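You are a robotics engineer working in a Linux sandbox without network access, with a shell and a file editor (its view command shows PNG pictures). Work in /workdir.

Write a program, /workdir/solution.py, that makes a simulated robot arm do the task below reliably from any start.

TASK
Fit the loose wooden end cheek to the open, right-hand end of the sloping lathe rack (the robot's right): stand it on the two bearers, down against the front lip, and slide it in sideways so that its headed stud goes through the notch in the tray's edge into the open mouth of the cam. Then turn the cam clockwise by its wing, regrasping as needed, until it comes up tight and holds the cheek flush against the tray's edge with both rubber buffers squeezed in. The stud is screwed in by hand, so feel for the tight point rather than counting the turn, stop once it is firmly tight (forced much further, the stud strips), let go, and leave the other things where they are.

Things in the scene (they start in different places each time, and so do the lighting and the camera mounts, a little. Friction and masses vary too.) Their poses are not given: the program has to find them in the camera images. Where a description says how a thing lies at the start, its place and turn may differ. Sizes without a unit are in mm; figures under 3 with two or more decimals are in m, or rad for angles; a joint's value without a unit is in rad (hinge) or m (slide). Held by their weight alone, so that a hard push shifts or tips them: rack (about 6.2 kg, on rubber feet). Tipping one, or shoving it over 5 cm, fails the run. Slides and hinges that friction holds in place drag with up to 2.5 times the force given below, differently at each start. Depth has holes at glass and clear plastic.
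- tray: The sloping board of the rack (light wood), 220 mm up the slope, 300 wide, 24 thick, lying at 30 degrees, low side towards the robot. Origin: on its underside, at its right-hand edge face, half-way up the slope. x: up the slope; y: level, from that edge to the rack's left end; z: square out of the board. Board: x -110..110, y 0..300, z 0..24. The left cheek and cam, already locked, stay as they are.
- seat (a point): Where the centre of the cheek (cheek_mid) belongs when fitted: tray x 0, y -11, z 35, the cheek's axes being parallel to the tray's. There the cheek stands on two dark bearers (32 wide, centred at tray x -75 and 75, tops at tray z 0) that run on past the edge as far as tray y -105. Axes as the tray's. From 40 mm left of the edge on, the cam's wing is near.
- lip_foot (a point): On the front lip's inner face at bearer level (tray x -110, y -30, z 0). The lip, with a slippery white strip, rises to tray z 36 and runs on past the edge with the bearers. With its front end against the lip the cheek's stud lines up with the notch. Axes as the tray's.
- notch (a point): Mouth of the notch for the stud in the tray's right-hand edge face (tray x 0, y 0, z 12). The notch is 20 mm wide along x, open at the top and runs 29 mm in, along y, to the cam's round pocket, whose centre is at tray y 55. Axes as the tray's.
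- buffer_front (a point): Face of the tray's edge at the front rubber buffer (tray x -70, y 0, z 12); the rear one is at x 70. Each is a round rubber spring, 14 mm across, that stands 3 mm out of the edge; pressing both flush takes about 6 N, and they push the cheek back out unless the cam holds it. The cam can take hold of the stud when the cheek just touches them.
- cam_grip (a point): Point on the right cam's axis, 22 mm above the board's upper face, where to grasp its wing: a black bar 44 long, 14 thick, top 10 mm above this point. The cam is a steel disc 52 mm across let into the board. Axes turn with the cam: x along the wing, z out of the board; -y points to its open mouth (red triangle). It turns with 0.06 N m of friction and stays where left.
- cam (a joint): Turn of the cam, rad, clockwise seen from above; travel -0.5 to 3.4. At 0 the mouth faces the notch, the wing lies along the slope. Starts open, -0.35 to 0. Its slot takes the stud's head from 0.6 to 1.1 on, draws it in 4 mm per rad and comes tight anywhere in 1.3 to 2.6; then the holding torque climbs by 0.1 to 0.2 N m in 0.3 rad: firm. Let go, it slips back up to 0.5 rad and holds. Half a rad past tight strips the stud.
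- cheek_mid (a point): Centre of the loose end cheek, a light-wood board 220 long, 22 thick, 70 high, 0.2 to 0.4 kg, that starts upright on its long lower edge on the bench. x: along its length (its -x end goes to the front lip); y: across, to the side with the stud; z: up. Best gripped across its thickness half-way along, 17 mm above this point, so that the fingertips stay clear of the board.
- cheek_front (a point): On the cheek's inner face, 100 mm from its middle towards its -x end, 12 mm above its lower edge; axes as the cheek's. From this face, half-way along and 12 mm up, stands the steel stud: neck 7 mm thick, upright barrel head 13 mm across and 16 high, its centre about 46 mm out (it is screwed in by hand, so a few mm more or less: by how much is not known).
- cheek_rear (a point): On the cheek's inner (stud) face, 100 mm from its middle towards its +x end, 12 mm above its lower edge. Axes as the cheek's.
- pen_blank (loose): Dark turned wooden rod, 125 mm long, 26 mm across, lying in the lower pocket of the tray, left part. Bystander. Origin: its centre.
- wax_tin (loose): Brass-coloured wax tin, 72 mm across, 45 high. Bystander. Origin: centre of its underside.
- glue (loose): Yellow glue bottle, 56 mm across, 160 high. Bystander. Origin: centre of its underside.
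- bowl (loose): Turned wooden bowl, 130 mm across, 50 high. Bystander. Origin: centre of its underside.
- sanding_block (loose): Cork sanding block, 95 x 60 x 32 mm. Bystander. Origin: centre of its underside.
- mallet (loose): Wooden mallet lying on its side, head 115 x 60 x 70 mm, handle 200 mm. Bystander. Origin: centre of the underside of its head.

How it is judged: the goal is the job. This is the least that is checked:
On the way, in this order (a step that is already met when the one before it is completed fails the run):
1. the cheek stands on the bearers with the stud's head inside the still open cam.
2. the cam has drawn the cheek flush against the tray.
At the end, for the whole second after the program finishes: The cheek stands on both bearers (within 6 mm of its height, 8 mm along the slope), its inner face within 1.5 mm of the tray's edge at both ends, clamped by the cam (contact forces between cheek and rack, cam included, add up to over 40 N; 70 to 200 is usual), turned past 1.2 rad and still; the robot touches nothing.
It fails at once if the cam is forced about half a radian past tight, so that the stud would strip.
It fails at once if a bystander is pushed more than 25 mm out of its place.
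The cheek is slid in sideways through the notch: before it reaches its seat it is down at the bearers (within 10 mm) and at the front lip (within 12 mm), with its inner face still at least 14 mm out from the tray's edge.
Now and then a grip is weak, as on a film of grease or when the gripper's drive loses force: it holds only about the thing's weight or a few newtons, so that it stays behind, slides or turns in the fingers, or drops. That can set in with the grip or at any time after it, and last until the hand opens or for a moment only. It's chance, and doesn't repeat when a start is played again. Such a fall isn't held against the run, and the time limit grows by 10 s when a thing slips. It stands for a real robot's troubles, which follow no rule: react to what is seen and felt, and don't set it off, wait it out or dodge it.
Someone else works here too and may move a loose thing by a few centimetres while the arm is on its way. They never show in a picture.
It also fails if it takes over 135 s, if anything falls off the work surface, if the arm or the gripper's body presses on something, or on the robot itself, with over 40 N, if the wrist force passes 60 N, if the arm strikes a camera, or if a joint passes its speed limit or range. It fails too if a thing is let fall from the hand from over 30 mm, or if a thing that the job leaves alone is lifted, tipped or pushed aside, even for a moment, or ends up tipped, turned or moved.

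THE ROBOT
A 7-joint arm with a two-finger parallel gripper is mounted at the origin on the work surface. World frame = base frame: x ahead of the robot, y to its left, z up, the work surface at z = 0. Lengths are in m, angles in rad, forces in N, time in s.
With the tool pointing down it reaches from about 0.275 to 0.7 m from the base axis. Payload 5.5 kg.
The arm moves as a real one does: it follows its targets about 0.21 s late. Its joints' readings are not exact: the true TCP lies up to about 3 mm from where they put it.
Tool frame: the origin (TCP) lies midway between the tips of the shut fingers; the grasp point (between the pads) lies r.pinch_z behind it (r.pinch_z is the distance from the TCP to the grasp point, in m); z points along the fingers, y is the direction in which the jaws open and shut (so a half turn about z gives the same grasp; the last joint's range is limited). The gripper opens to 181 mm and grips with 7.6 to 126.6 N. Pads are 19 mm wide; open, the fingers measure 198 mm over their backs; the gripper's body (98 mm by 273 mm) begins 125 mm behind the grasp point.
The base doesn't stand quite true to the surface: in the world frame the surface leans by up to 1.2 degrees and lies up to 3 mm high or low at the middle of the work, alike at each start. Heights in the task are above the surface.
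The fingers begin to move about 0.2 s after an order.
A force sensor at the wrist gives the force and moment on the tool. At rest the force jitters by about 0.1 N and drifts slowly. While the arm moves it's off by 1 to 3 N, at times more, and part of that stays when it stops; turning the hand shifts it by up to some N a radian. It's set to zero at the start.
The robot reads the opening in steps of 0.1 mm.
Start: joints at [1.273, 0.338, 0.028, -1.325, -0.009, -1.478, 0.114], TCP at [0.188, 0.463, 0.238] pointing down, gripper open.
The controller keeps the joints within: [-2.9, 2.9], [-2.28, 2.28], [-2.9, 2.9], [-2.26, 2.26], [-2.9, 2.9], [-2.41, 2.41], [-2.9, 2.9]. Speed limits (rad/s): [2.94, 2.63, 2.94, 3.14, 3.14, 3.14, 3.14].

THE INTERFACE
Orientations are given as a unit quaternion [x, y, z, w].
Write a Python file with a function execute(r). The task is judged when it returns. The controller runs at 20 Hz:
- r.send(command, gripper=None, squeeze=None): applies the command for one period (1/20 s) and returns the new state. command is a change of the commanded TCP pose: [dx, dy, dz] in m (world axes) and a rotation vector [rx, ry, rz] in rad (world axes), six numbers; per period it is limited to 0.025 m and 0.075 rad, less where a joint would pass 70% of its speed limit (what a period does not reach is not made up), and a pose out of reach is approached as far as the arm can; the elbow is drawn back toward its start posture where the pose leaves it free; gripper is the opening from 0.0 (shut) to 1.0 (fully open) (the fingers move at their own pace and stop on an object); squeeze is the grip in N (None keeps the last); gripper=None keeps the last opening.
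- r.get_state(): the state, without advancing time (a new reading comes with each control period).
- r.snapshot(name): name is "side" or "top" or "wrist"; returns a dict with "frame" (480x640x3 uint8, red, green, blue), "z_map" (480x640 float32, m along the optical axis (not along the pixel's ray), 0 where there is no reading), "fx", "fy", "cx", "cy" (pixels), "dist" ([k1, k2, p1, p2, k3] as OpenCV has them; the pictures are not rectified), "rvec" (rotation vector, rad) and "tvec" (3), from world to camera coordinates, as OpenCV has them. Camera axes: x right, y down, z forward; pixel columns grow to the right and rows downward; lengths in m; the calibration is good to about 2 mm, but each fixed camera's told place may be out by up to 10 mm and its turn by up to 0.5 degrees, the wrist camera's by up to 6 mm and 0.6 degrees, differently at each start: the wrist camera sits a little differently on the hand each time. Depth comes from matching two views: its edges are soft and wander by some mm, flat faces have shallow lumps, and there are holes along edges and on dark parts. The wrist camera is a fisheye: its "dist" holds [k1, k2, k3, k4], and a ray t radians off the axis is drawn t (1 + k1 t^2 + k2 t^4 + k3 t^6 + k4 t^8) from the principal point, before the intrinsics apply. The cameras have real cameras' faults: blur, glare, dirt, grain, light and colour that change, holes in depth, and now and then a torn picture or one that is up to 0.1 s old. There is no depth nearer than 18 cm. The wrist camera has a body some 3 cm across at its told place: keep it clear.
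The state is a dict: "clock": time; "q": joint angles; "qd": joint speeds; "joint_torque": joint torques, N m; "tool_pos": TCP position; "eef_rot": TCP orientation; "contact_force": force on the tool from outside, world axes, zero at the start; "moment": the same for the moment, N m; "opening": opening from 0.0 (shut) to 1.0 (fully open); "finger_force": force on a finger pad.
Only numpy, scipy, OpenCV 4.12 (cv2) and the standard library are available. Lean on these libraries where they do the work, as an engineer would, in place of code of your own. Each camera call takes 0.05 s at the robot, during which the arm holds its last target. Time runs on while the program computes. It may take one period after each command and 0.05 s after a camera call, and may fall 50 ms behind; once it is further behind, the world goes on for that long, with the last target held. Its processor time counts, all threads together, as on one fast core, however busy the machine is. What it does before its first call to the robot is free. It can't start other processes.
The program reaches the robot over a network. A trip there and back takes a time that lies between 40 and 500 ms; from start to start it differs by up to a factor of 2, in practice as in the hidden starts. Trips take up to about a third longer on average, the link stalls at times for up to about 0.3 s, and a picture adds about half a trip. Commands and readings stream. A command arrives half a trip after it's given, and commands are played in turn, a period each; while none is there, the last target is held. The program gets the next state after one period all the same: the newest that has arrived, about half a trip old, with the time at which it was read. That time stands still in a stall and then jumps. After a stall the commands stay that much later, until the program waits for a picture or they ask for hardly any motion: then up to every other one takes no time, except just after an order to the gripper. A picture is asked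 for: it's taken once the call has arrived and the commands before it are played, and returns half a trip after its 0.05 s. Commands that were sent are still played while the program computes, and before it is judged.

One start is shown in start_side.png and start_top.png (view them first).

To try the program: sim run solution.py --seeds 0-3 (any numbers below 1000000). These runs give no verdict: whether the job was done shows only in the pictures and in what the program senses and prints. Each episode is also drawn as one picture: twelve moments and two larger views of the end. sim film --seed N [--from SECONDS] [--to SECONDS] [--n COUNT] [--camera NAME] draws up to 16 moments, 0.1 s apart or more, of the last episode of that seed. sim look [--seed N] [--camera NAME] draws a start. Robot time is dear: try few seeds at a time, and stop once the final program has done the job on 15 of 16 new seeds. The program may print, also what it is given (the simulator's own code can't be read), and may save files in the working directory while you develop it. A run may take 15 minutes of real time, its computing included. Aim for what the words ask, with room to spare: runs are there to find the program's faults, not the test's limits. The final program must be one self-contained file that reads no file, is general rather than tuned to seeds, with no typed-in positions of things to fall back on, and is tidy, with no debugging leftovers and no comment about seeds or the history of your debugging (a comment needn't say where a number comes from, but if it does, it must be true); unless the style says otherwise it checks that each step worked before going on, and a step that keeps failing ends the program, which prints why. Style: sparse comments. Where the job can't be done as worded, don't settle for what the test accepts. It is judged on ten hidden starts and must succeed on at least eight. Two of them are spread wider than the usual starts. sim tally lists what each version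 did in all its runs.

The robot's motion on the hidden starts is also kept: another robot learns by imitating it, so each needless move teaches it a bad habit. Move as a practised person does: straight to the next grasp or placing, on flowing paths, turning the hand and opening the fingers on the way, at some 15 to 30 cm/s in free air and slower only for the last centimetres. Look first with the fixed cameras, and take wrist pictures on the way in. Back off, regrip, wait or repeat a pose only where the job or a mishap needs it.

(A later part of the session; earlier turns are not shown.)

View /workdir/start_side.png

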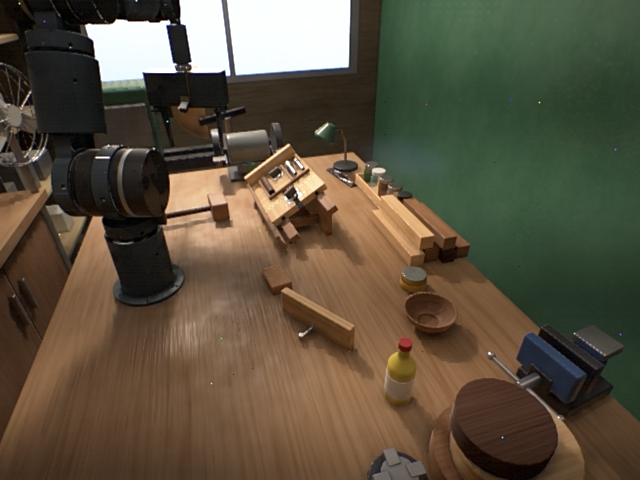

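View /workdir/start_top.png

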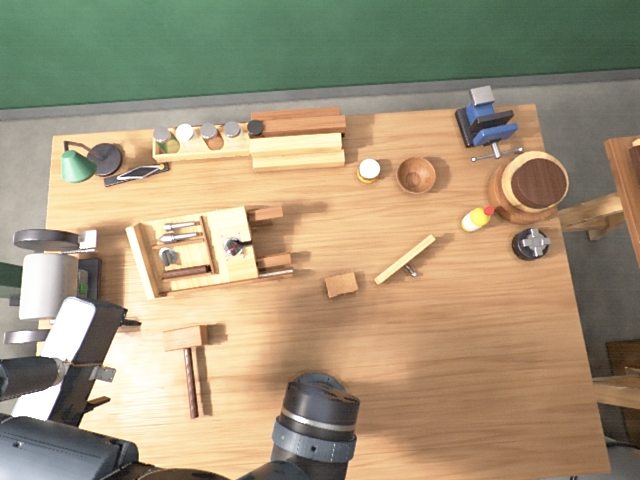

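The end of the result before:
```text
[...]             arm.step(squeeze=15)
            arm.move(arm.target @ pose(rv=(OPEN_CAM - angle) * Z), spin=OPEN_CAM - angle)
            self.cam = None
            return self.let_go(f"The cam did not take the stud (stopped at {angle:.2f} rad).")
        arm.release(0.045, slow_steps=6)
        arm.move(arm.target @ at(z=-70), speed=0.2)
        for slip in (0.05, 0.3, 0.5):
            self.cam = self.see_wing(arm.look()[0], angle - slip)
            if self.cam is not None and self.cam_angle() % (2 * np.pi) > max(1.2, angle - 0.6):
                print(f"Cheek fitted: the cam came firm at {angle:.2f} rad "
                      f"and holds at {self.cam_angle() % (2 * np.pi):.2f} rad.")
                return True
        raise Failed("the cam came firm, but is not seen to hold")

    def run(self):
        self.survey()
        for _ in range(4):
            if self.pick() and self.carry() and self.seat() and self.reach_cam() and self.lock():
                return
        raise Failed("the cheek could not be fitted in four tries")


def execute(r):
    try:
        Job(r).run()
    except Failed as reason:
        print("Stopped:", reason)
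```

```bash
cd /workdir && sed -n 352,492p solution.py
```

```bash
cd /workdir && time sim run solution.py --seeds 100-103
```

```text
        """
        def ridge(A, b, weight):
            return np.linalg.solve(A.T @ A + weight * np.eye(A.shape[1]), A.T @ b)

        def force_bias(R):
            return (R - self.home[:3, :3]) @ pull

        def levers(R):
            across = np.einsum("...ij,...i->...j", R, force_bias(R))[..., :2]
            return np.concatenate([0.03 * across, 0.02 * R[..., 2, :2]], -1)

        attitudes, forces, twists = map(np.array, zip(*self.free_log))
        pull = ridge((attitudes - self.home[:3, :3])[:, :2].reshape(-1, 3), forces[:, :2].ravel(), 0.2)
        gains = ridge(levers(attitudes), twists, 2e-4)
        return lambda R: (force_bias(R), levers(R) @ gains)

    def leg(self, start, goal, speed, spin):
        a, b = start[:3, 3], goal[:3, 3]
        swing = Rot.align_vectors([goal[:3, 2]], [start[:3, 2]])[0].as_rotvec()
        twist = heading(inv(pose(rv=swing) @ start) @ goal)
        (x0, y0, _), (x1, y1, _) = wrist(start), wrist(goal)
        sweep = wrap(np.arctan2(y1, x1) - np.arctan2(y0, x0))
        if abs(twist) > 0.3 or norm(b - a) > 0.2:
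            # Turn the way that keeps the last joint in range, unless told which.
            middle = 0.2 - self.q[6] - sweep if spin is None else spin
            twist = middle + wrap(twist - middle)
        mid = (a + b) / 2 * (1, 1, 0)
        bow = mid * max(0, min(0.38, norm(a[:2]), norm(b[:2])) / norm(mid) - 1)
        cruise = max(norm(b - a) / speed, np.hypot(twist, norm(swing)) / 1.35,
                     abs(twist + 1.4 * sweep) / 1.5, norm(swing) / 0.4)
        ramp = int(np.clip(16 * np.sqrt(cruise), 6, 14))
        progress = np.cumsum(np.convolve(np.ones(int(cruise / DT) + 1), np.hanning(ramp + 2)[1:-1]))
        return np.r_[0, progress / progress[-1]], ramp, b - a, bow, swing, twist

    def move(self, *goals, speed=0.28, overlap=1.0, spin=None, opening=None, abort=lambda: False):
        """Flow through the goals, each leg starting while the one before slows down; False if aborted."""
        start, legs, begin, end = self.target, [], 0, 0
        for a, b in zip((start,) + goals, goals):
            progress, ramp, *change = self.leg(a, b, speed, spin)
            legs.append((begin + np.arange(len(progress)), progress, *change))
            end = max(end, begin + len(progress) - 1)
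            begin += len(progress) - 1 - int(overlap * ramp)
        t, pace = 0, 1
        while t < end and pace > 0:
            t += pace
            T, p = start, start[:3, 3]
            for times, progress, travel, bow, swing, twist in legs:
                s = np.interp(t, times, progress)
                T = pose(rv=s * swing) @ T @ pose(rv=s * twist * Z)
                p = p + s * travel + 4 * s * (1 - s) * bow
            T[:3, 3] = p
            self.step(T, opening)
            opening = None
            if pace < 1 or abort():
                pace -= 0.2
        return pace == 1

    def touch(self, direction, gap, felt, ease=0.0):
        """Close a gap of about known size until contact is felt, then go back to `ease` short of there."""
        start, gone = self.target[:3, 3], 0
        for _ in range(int(gap / 0.012 / DT) + 70):
            if felt():
                self.step(pose(direction * ((self.tool - self.target)[:3, 3] @ direction - ease)) @ self.target)
                return True
            if (self.tool[:3, 3] - start) @ direction > gap + 6 * MM:
                break
            d = DT * (0.012 if gone < gap + MM else 0.004 if gone < gap + 8 * MM else 0)
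            gone += d
            self.step(pose(d * direction) @ self.target)
        return False

    def look(self):
        """A wrist picture, corrected for how the camera sits, and the tool's pose in it."""
        self.hold(3)
        view = View(self.r.snapshot("wrist"))
        self.read(self.r.get_state())
        offset = camera_offset(view, self.opening) if self.opening > 0.03 else None
        if offset is not None:
            self.camera_offsets.append(offset)
        tool = view.T @ inv(CAMERA_MOUNT)
        if self.camera_offsets:
            view.T = tool @ pose(-np.median(self.camera_offsets, 0)) @ CAMERA_MOUNT
        self.sync()
        return view, tool

    def grip(self, width, squeeze):
        """Shut the fingers; True if they hold a thing of this width with the force asked for."""
        def holds():
            return abs(self.opening - width) < 2.5 * MM and self.finger_force > 0.6 * squeeze

        self.hold(3)
        self.free_above = np.inf
        self.step(opening=0, squeeze=squeeze)
        self.hold(36, until=lambda: holds() or self.opening < width / 2)
        return holds()

    def release(self, opening, slow_steps=0):
        held = self.opening
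        for i in range(slow_steps):
            self.step(opening=held + (i + 1) * MM)
        self.step(opening=opening)
        self.hold(30, until=lambda: self.opening > min(held + 2 * MM, opening - MM))
        self.free_above = 0.0


def wrist(tool):
    return apply(tool, -WRIST_TO_TCP * Z)


def within_reach(tool):
    """The pose, drawn in towards the base if the arm can't stretch to it."""
    x, y, z = wrist(tool) - SHOULDER
    share = min(1, np.sqrt(WRIST_REACH ** 2 - z ** 2) / np.hypot(x, y))
    return pose((share - 1) * np.array([x, y, 0])) @ tool


def least_lean(places, room, most_degrees):
    """The least lean up the slope that keeps the wrist this far from the shoulder, sparing the elbow's range."""
    for lean in np.radians(np.arange(most_degrees + 1)):
        if all(norm(wrist(T @ pose(rv=lean * Y) @ DOWN) - SHOULDER) > room for T in places):
            break
    return lean


# -------------------------------------------------------------------- task

class Job:
    def __init__(self, r):
        self.r = r
        self.arm = Arm(r)
        self.hand = DOWN @ pose(r.pinch_z * Z)
        self.rack = self.cheek = self.cam = None
        self.scene = None       # points of everything on the bench
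        self.lean = 0           # the hand's tilt on the cheek that the rack's place calls for
        self.held = None        # the tool's pose in the held cheek's frame
        self.shifted = False
        self.zero = None

    def survey(self):
        for camera in ("top", "top", "side", "top"):
            view = View(self.r.snapshot(camera))
```

```text
seed 100: ran (31.24 s, 0.09 s of it while the program computed)
  peaks (forces smoothed over 0.04 s; joint_speed as a share of its limit): {'wrist_N': 26.48, 'joint_speed': 0.53}
  printed:
    Cheek fitted: the cam came firm at 1.73 rad and holds at 1.67 rad.
seed 101: ran (37.02 s, 0.06 s of it while the program computed)
  peaks (forces smoothed over 0.04 s; joint_speed as a share of its limit): {'wrist_N': 22.7, 'joint_speed': 0.36}
  printed:
    Cheek fitted: the cam came firm at 2.58 rad and holds at 2.51 rad.
seed 102: ran (34.96 s, 0.17 s of it while the program computed)
  peaks (forces smoothed over 0.04 s; joint_speed as a share of its limit): {'wrist_N': 26.08, 'joint_speed': 0.38}; upsets: ['cheek was moved 26 mm at 3.4 s']
  printed:
    Cheek fitted: the cam came firm at 2.15 rad and holds at 2.11 rad.
seed 103: ran (35.6 s)
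  peaks (forces smoothed over 0.04 s; joint_speed as a share of its limit): {'wrist_N': 26.31, 'joint_speed': 0.37}; upsets: ['cheek was moved 18 mm at 3.9 s']
  printed:
    Cheek fitted: the cam came firm at 1.64 rad and holds at 1.60 rad.
seed 100 drawn, picture: /workdir/pics/film_46_100.png
seed 101 drawn, picture: /workdir/pics/film_46_101.png
seed 102 drawn, picture: /workdir/pics/film_46_102.png
seed 103 drawn, picture: /workdir/pics/film_46_103.png
4 run

real	0m51.713s
user	0m0.052s
sys	0m0.008s
```

View /workdir/pics/film_46_101.png

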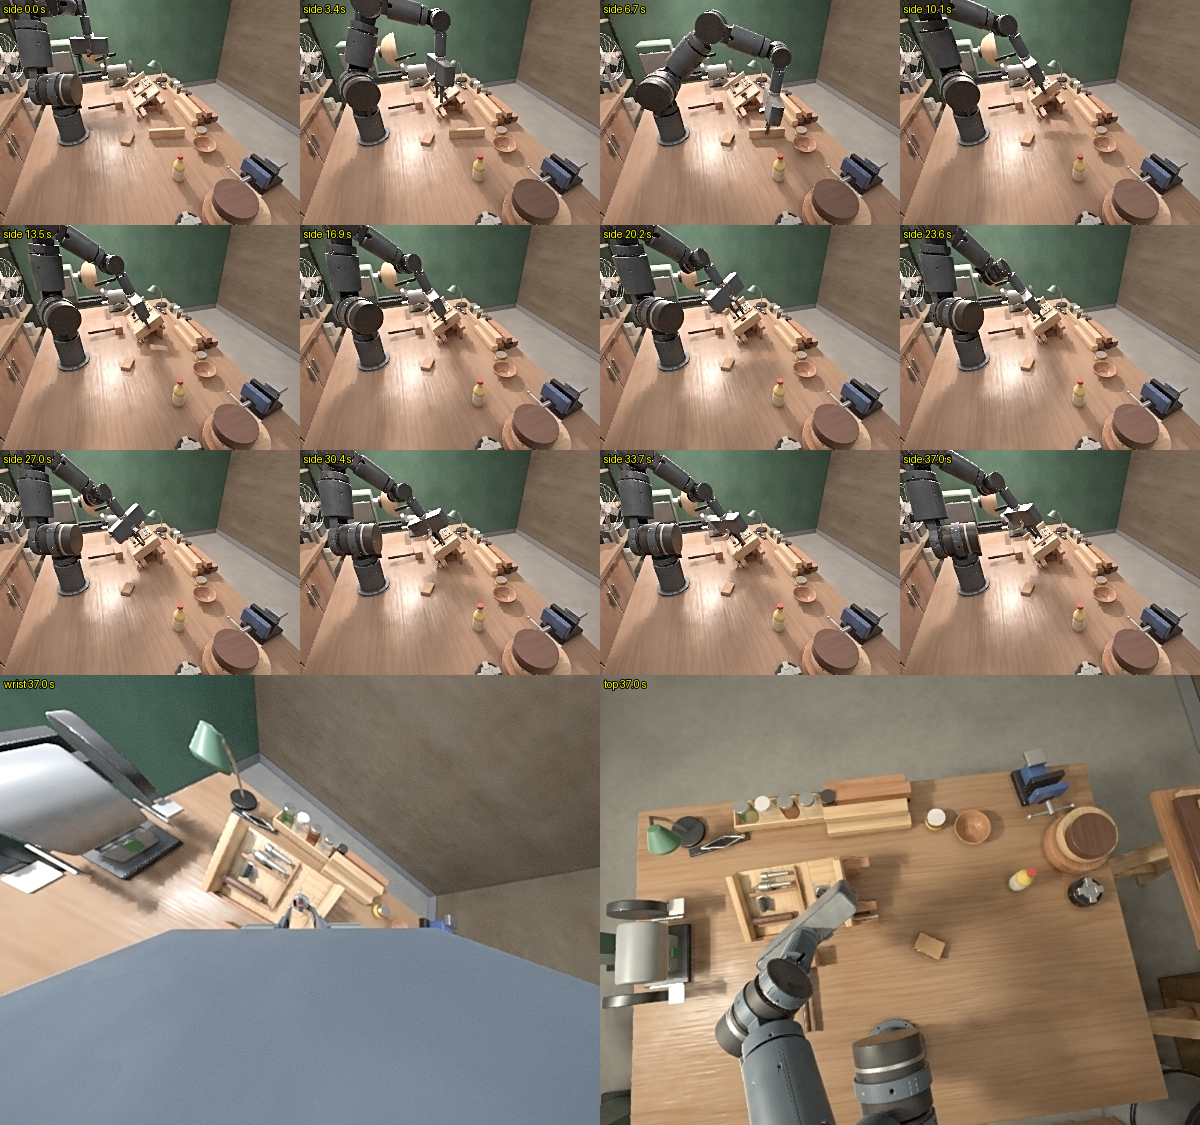

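```bash
cd /workdir && sim run solution.py --seeds 104-109
```

```text
seed 104: ran (35.8 s, 0.14 s of it while the program computed)
  peaks (forces smoothed over 0.04 s; joint_speed as a share of its limit): {'wrist_N': 33.84, 'joint_speed': 0.39}
  printed:
    Cheek fitted: the cam came firm at 2.51 rad and holds at 2.46 rad.
seed 105: ran (34.78 s, 0.11 s of it while the program computed)
  peaks (forces smoothed over 0.04 s; joint_speed as a share of its limit): {'wrist_N': 22.98, 'joint_speed': 0.53}; upsets: ['cheek was moved 29 mm at 3.8 s']
  printed:
    Cheek fitted: the cam came firm at 2.33 rad and holds at 2.34 rad.
seed 106: ran (31.42 s, 0.16 s of it while the program computed)
  peaks (forces smoothed over 0.04 s; joint_speed as a share of its limit): {'wrist_N': 27.31, 'joint_speed': 0.49}
  printed:
    Cheek fitted: the cam came firm at 1.75 rad and holds at 1.72 rad.
seed 107: ran (34.31 s, 0.21 s of it while the program computed)
  peaks (forces smoothed over 0.04 s; joint_speed as a share of its limit): {'wrist_N': 28.34, 'joint_speed': 0.34}
  printed:
    Cheek fitted: the cam came firm at 2.13 rad and holds at 2.11 rad.
seed 108: ran (31.51 s, 0.17 s of it while the program computed)
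  peaks (forces smoothed over 0.04 s; joint_speed as a share of its limit): {'wrist_N': 26.05, 'joint_speed': 0.41}; upsets: ['cheek was moved 27 mm at 3.7 s']
  printed:
    Cheek fitted: the cam came firm at 1.93 rad and holds at 1.86 rad.
seed 109: ran (33.65 s, 0.12 s of it while the program computed)
  peaks (forces smoothed over 0.04 s; joint_speed as a share of its limit): {'wrist_N': 27.97, 'joint_speed': 0.37}
  printed:
    Cheek fitted: the cam came firm at 2.48 rad and holds at 2.41 rad.
seed 104 drawn, picture: /workdir/pics/film_52_104.png
seed 105 drawn, picture: /workdir/pics/film_52_105.png
seed 106 drawn, picture: /workdir/pics/film_52_106.png
seed 107 drawn, picture: /workdir/pics/film_52_107.png
seed 108 drawn, picture: /workdir/pics/film_52_108.png
seed 109 drawn, picture: /workdir/pics/film_52_109.png
6 run
```

```bash
cd /workdir && sim run solution.py --seeds 110-115
```

```text
seed 110: ran (37.66 s, 0.17 s of it while the program computed)
  peaks (forces smoothed over 0.04 s; joint_speed as a share of its limit): {'wrist_N': 23.3, 'joint_speed': 0.54}
  printed:
    Cheek fitted: the cam came firm at 2.73 rad and holds at 2.62 rad.
seed 111: ran (31.53 s, 0.05 s of it while the program computed)
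  peaks (forces smoothed over 0.04 s; joint_speed as a share of its limit): {'wrist_N': 22.71, 'joint_speed': 0.36}
  printed:
    Cheek fitted: the cam came firm at 2.11 rad and holds at 2.02 rad.
seed 112: ran (33.67 s, 0.12 s of it while the program computed)
  peaks (forces smoothed over 0.04 s; joint_speed as a share of its limit): {'wrist_N': 29.32, 'joint_speed': 0.36}
  printed:
    Cheek fitted: the cam came firm at 2.23 rad and holds at 2.17 rad.
seed 113: ran (35.04 s, 0.17 s of it while the program computed)
  peaks (forces smoothed over 0.04 s; joint_speed as a share of its limit): {'wrist_N': 22.13, 'joint_speed': 0.36}
  printed:
    Cheek fitted: the cam came firm at 2.69 rad and holds at 2.67 rad.
seed 114: ran (30.67 s, 0.07 s of it while the program computed)
  peaks (forces smoothed over 0.04 s; joint_speed as a share of its limit): {'wrist_N': 25.12, 'joint_speed': 0.42}
  printed:
    Cheek fitted: the cam came firm at 2.53 rad and holds at 2.47 rad.
seed 115: ran (33.61 s, 0.07 s of it while the program computed)
  peaks (forces smoothed over 0.04 s; joint_speed as a share of its limit): {'wrist_N': 27.67, 'joint_speed': 0.29}
  printed:
    Cheek fitted: the cam came firm at 2.61 rad and holds at 2.59 rad.
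seed 110 drawn, picture: /workdir/pics/film_58_110.png
seed 111 drawn, picture: /workdir/pics/film_58_111.png
seed 112 drawn, picture: /workdir/pics/film_58_112.png
seed 113 drawn, picture: /workdir/pics/film_58_113.png
seed 114 drawn, picture: /workdir/pics/film_58_114.png
seed 115 drawn, picture: /workdir/pics/film_58_115.png
6 run
```

```bash
cd /workdir && sim tally; sim film --seed 110 --from 14 --to 37.6 --n 12 --camera wrist
```

```bash
cd /workdir && python3 - <<'E'
import cv2, numpy as np, glob
ims=[]
for s in range(100,116):
    f=glob.glob(f'pics/film_*_{s}.png')[0]
    im=cv2.imread(f)
    w=im[675:,:600]
    c=w[110:290,160:440]
    c=cv2.resize(c,None,fx=1.5,fy=1.5,interpolation=cv2.INTER_CUBIC)
    cv2.putText(c,str(s),(5,20),0,0.7,(0,255,255),2)
    ims.append(c)
cv2.imwrite('pics/ends.png',np.vstack([np.hstack(ims[i:i+4]) for i in range(0,16,4)]))
E
```

View /workdir/pics/ends.png

```text
versions 1-5: 10 runs
version 6, dev/logged.py: 4 runs, on seeds 1-4; peak wrist force 36 N, highest fall 0 mm, largest shift of a thing to be left alone 0 mm
version 7, dev/logged.py: 4 runs, on seeds 1,5,22,25; peak wrist force 31 N, highest fall 6 mm, largest shift of a thing to be left alone 0 mm
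version 8, dev/logged.py: 7 runs, on seeds 25,30-35; peak wrist force 30 N, highest fall 0 mm, largest shift of a thing to be left alone 0 mm
version 9, dev/exp.py: 1 runs, on seeds 30; peak wrist force 34 N, highest fall 0 mm, largest shift of a thing to be left alone 1 mm
version 10, dev/exp.py: 1 runs, on seeds 30; peak wrist force 31 N, highest fall 0 mm, largest shift of a thing to be left alone 0 mm
version 11, dev/logged.py: 6 runs, on seeds 41,54,56,66,68-69; peak wrist force 35 N, highest fall 0 mm, largest shift of a thing to be left alone 0 mm
version 12, dev/faulty.py: 1 runs, on seeds 32; peak wrist force 24 N, highest fall 1 mm, largest shift of a thing to be left alone 0 mm
version 13, dev/faulty.py: 1 runs, on seeds 35; peak wrist force 24 N, highest fall 0 mm, largest shift of a thing to be left alone 0 mm
version 14, dev/faulty.py: 1 runs, on seeds 56; peak wrist force 24 N, highest fall 0 mm, largest shift of a thing to be left alone 1 mm
version 15, dev/faulty.py: 1 runs, on seeds 31; peak wrist force 27 N, highest fall 0 mm, largest shift of a thing to be left alone 1 mm
version 16, dev/logged.py: 5 runs, on seeds 30,45,61,63,65; peak wrist force 30 N, highest fall 0 mm, largest shift of a thing to be left alone 0 mm
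version 17, solution.py as it stands: 16 runs, on seeds 100-115; peak wrist force 34 N, highest fall 1 mm, largest shift of a thing to be left alone 2 mm
picture: /workdir/pics/part_0_110.png
```

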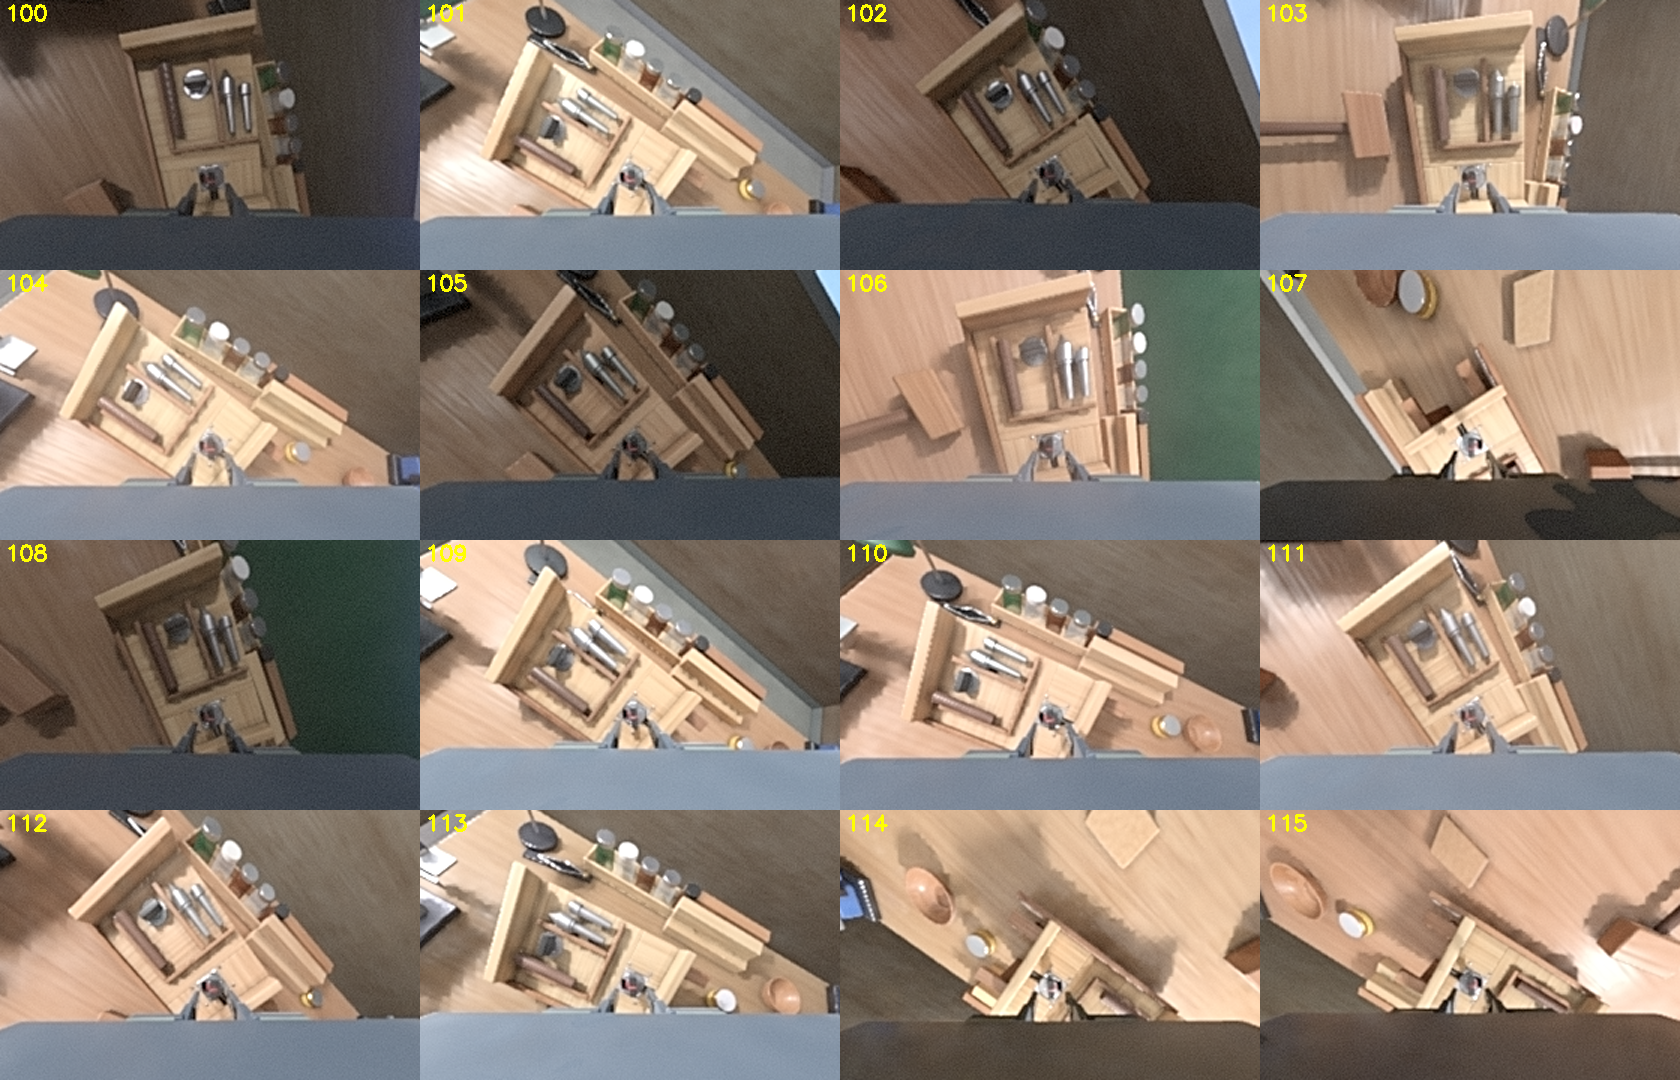

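```bash
cd /workdir && sim tally --help 2>&1 | head -20; sim --help 2>&1 | head -30; ls
```

View /workdir/pics/part_0_110.png

```text
usage: sim tally [-h] [program]

positional arguments:
  program

options:
  -h, --help  show this help message and exit
usage: sim [-h] {run,look,film,tally} ...

positional arguments:
  {run,look,film,tally}

options:
  -h, --help            show this help message and exit
data
dev
pics
solution.py
start_side.png
start_top.png
```

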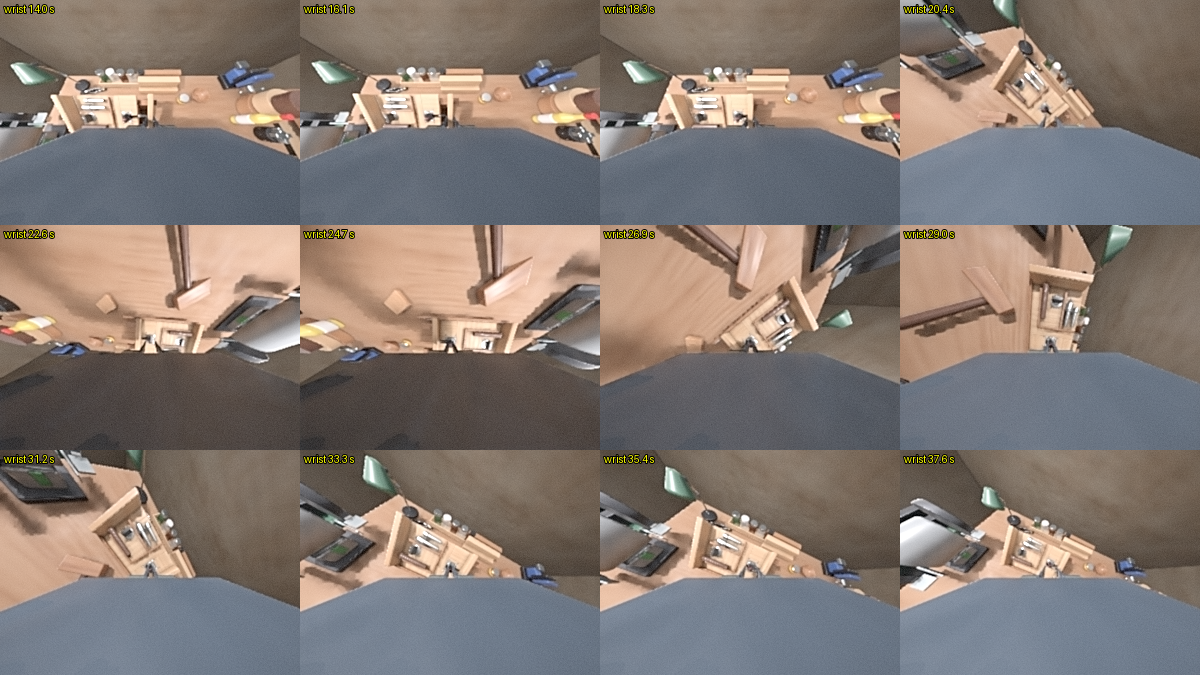

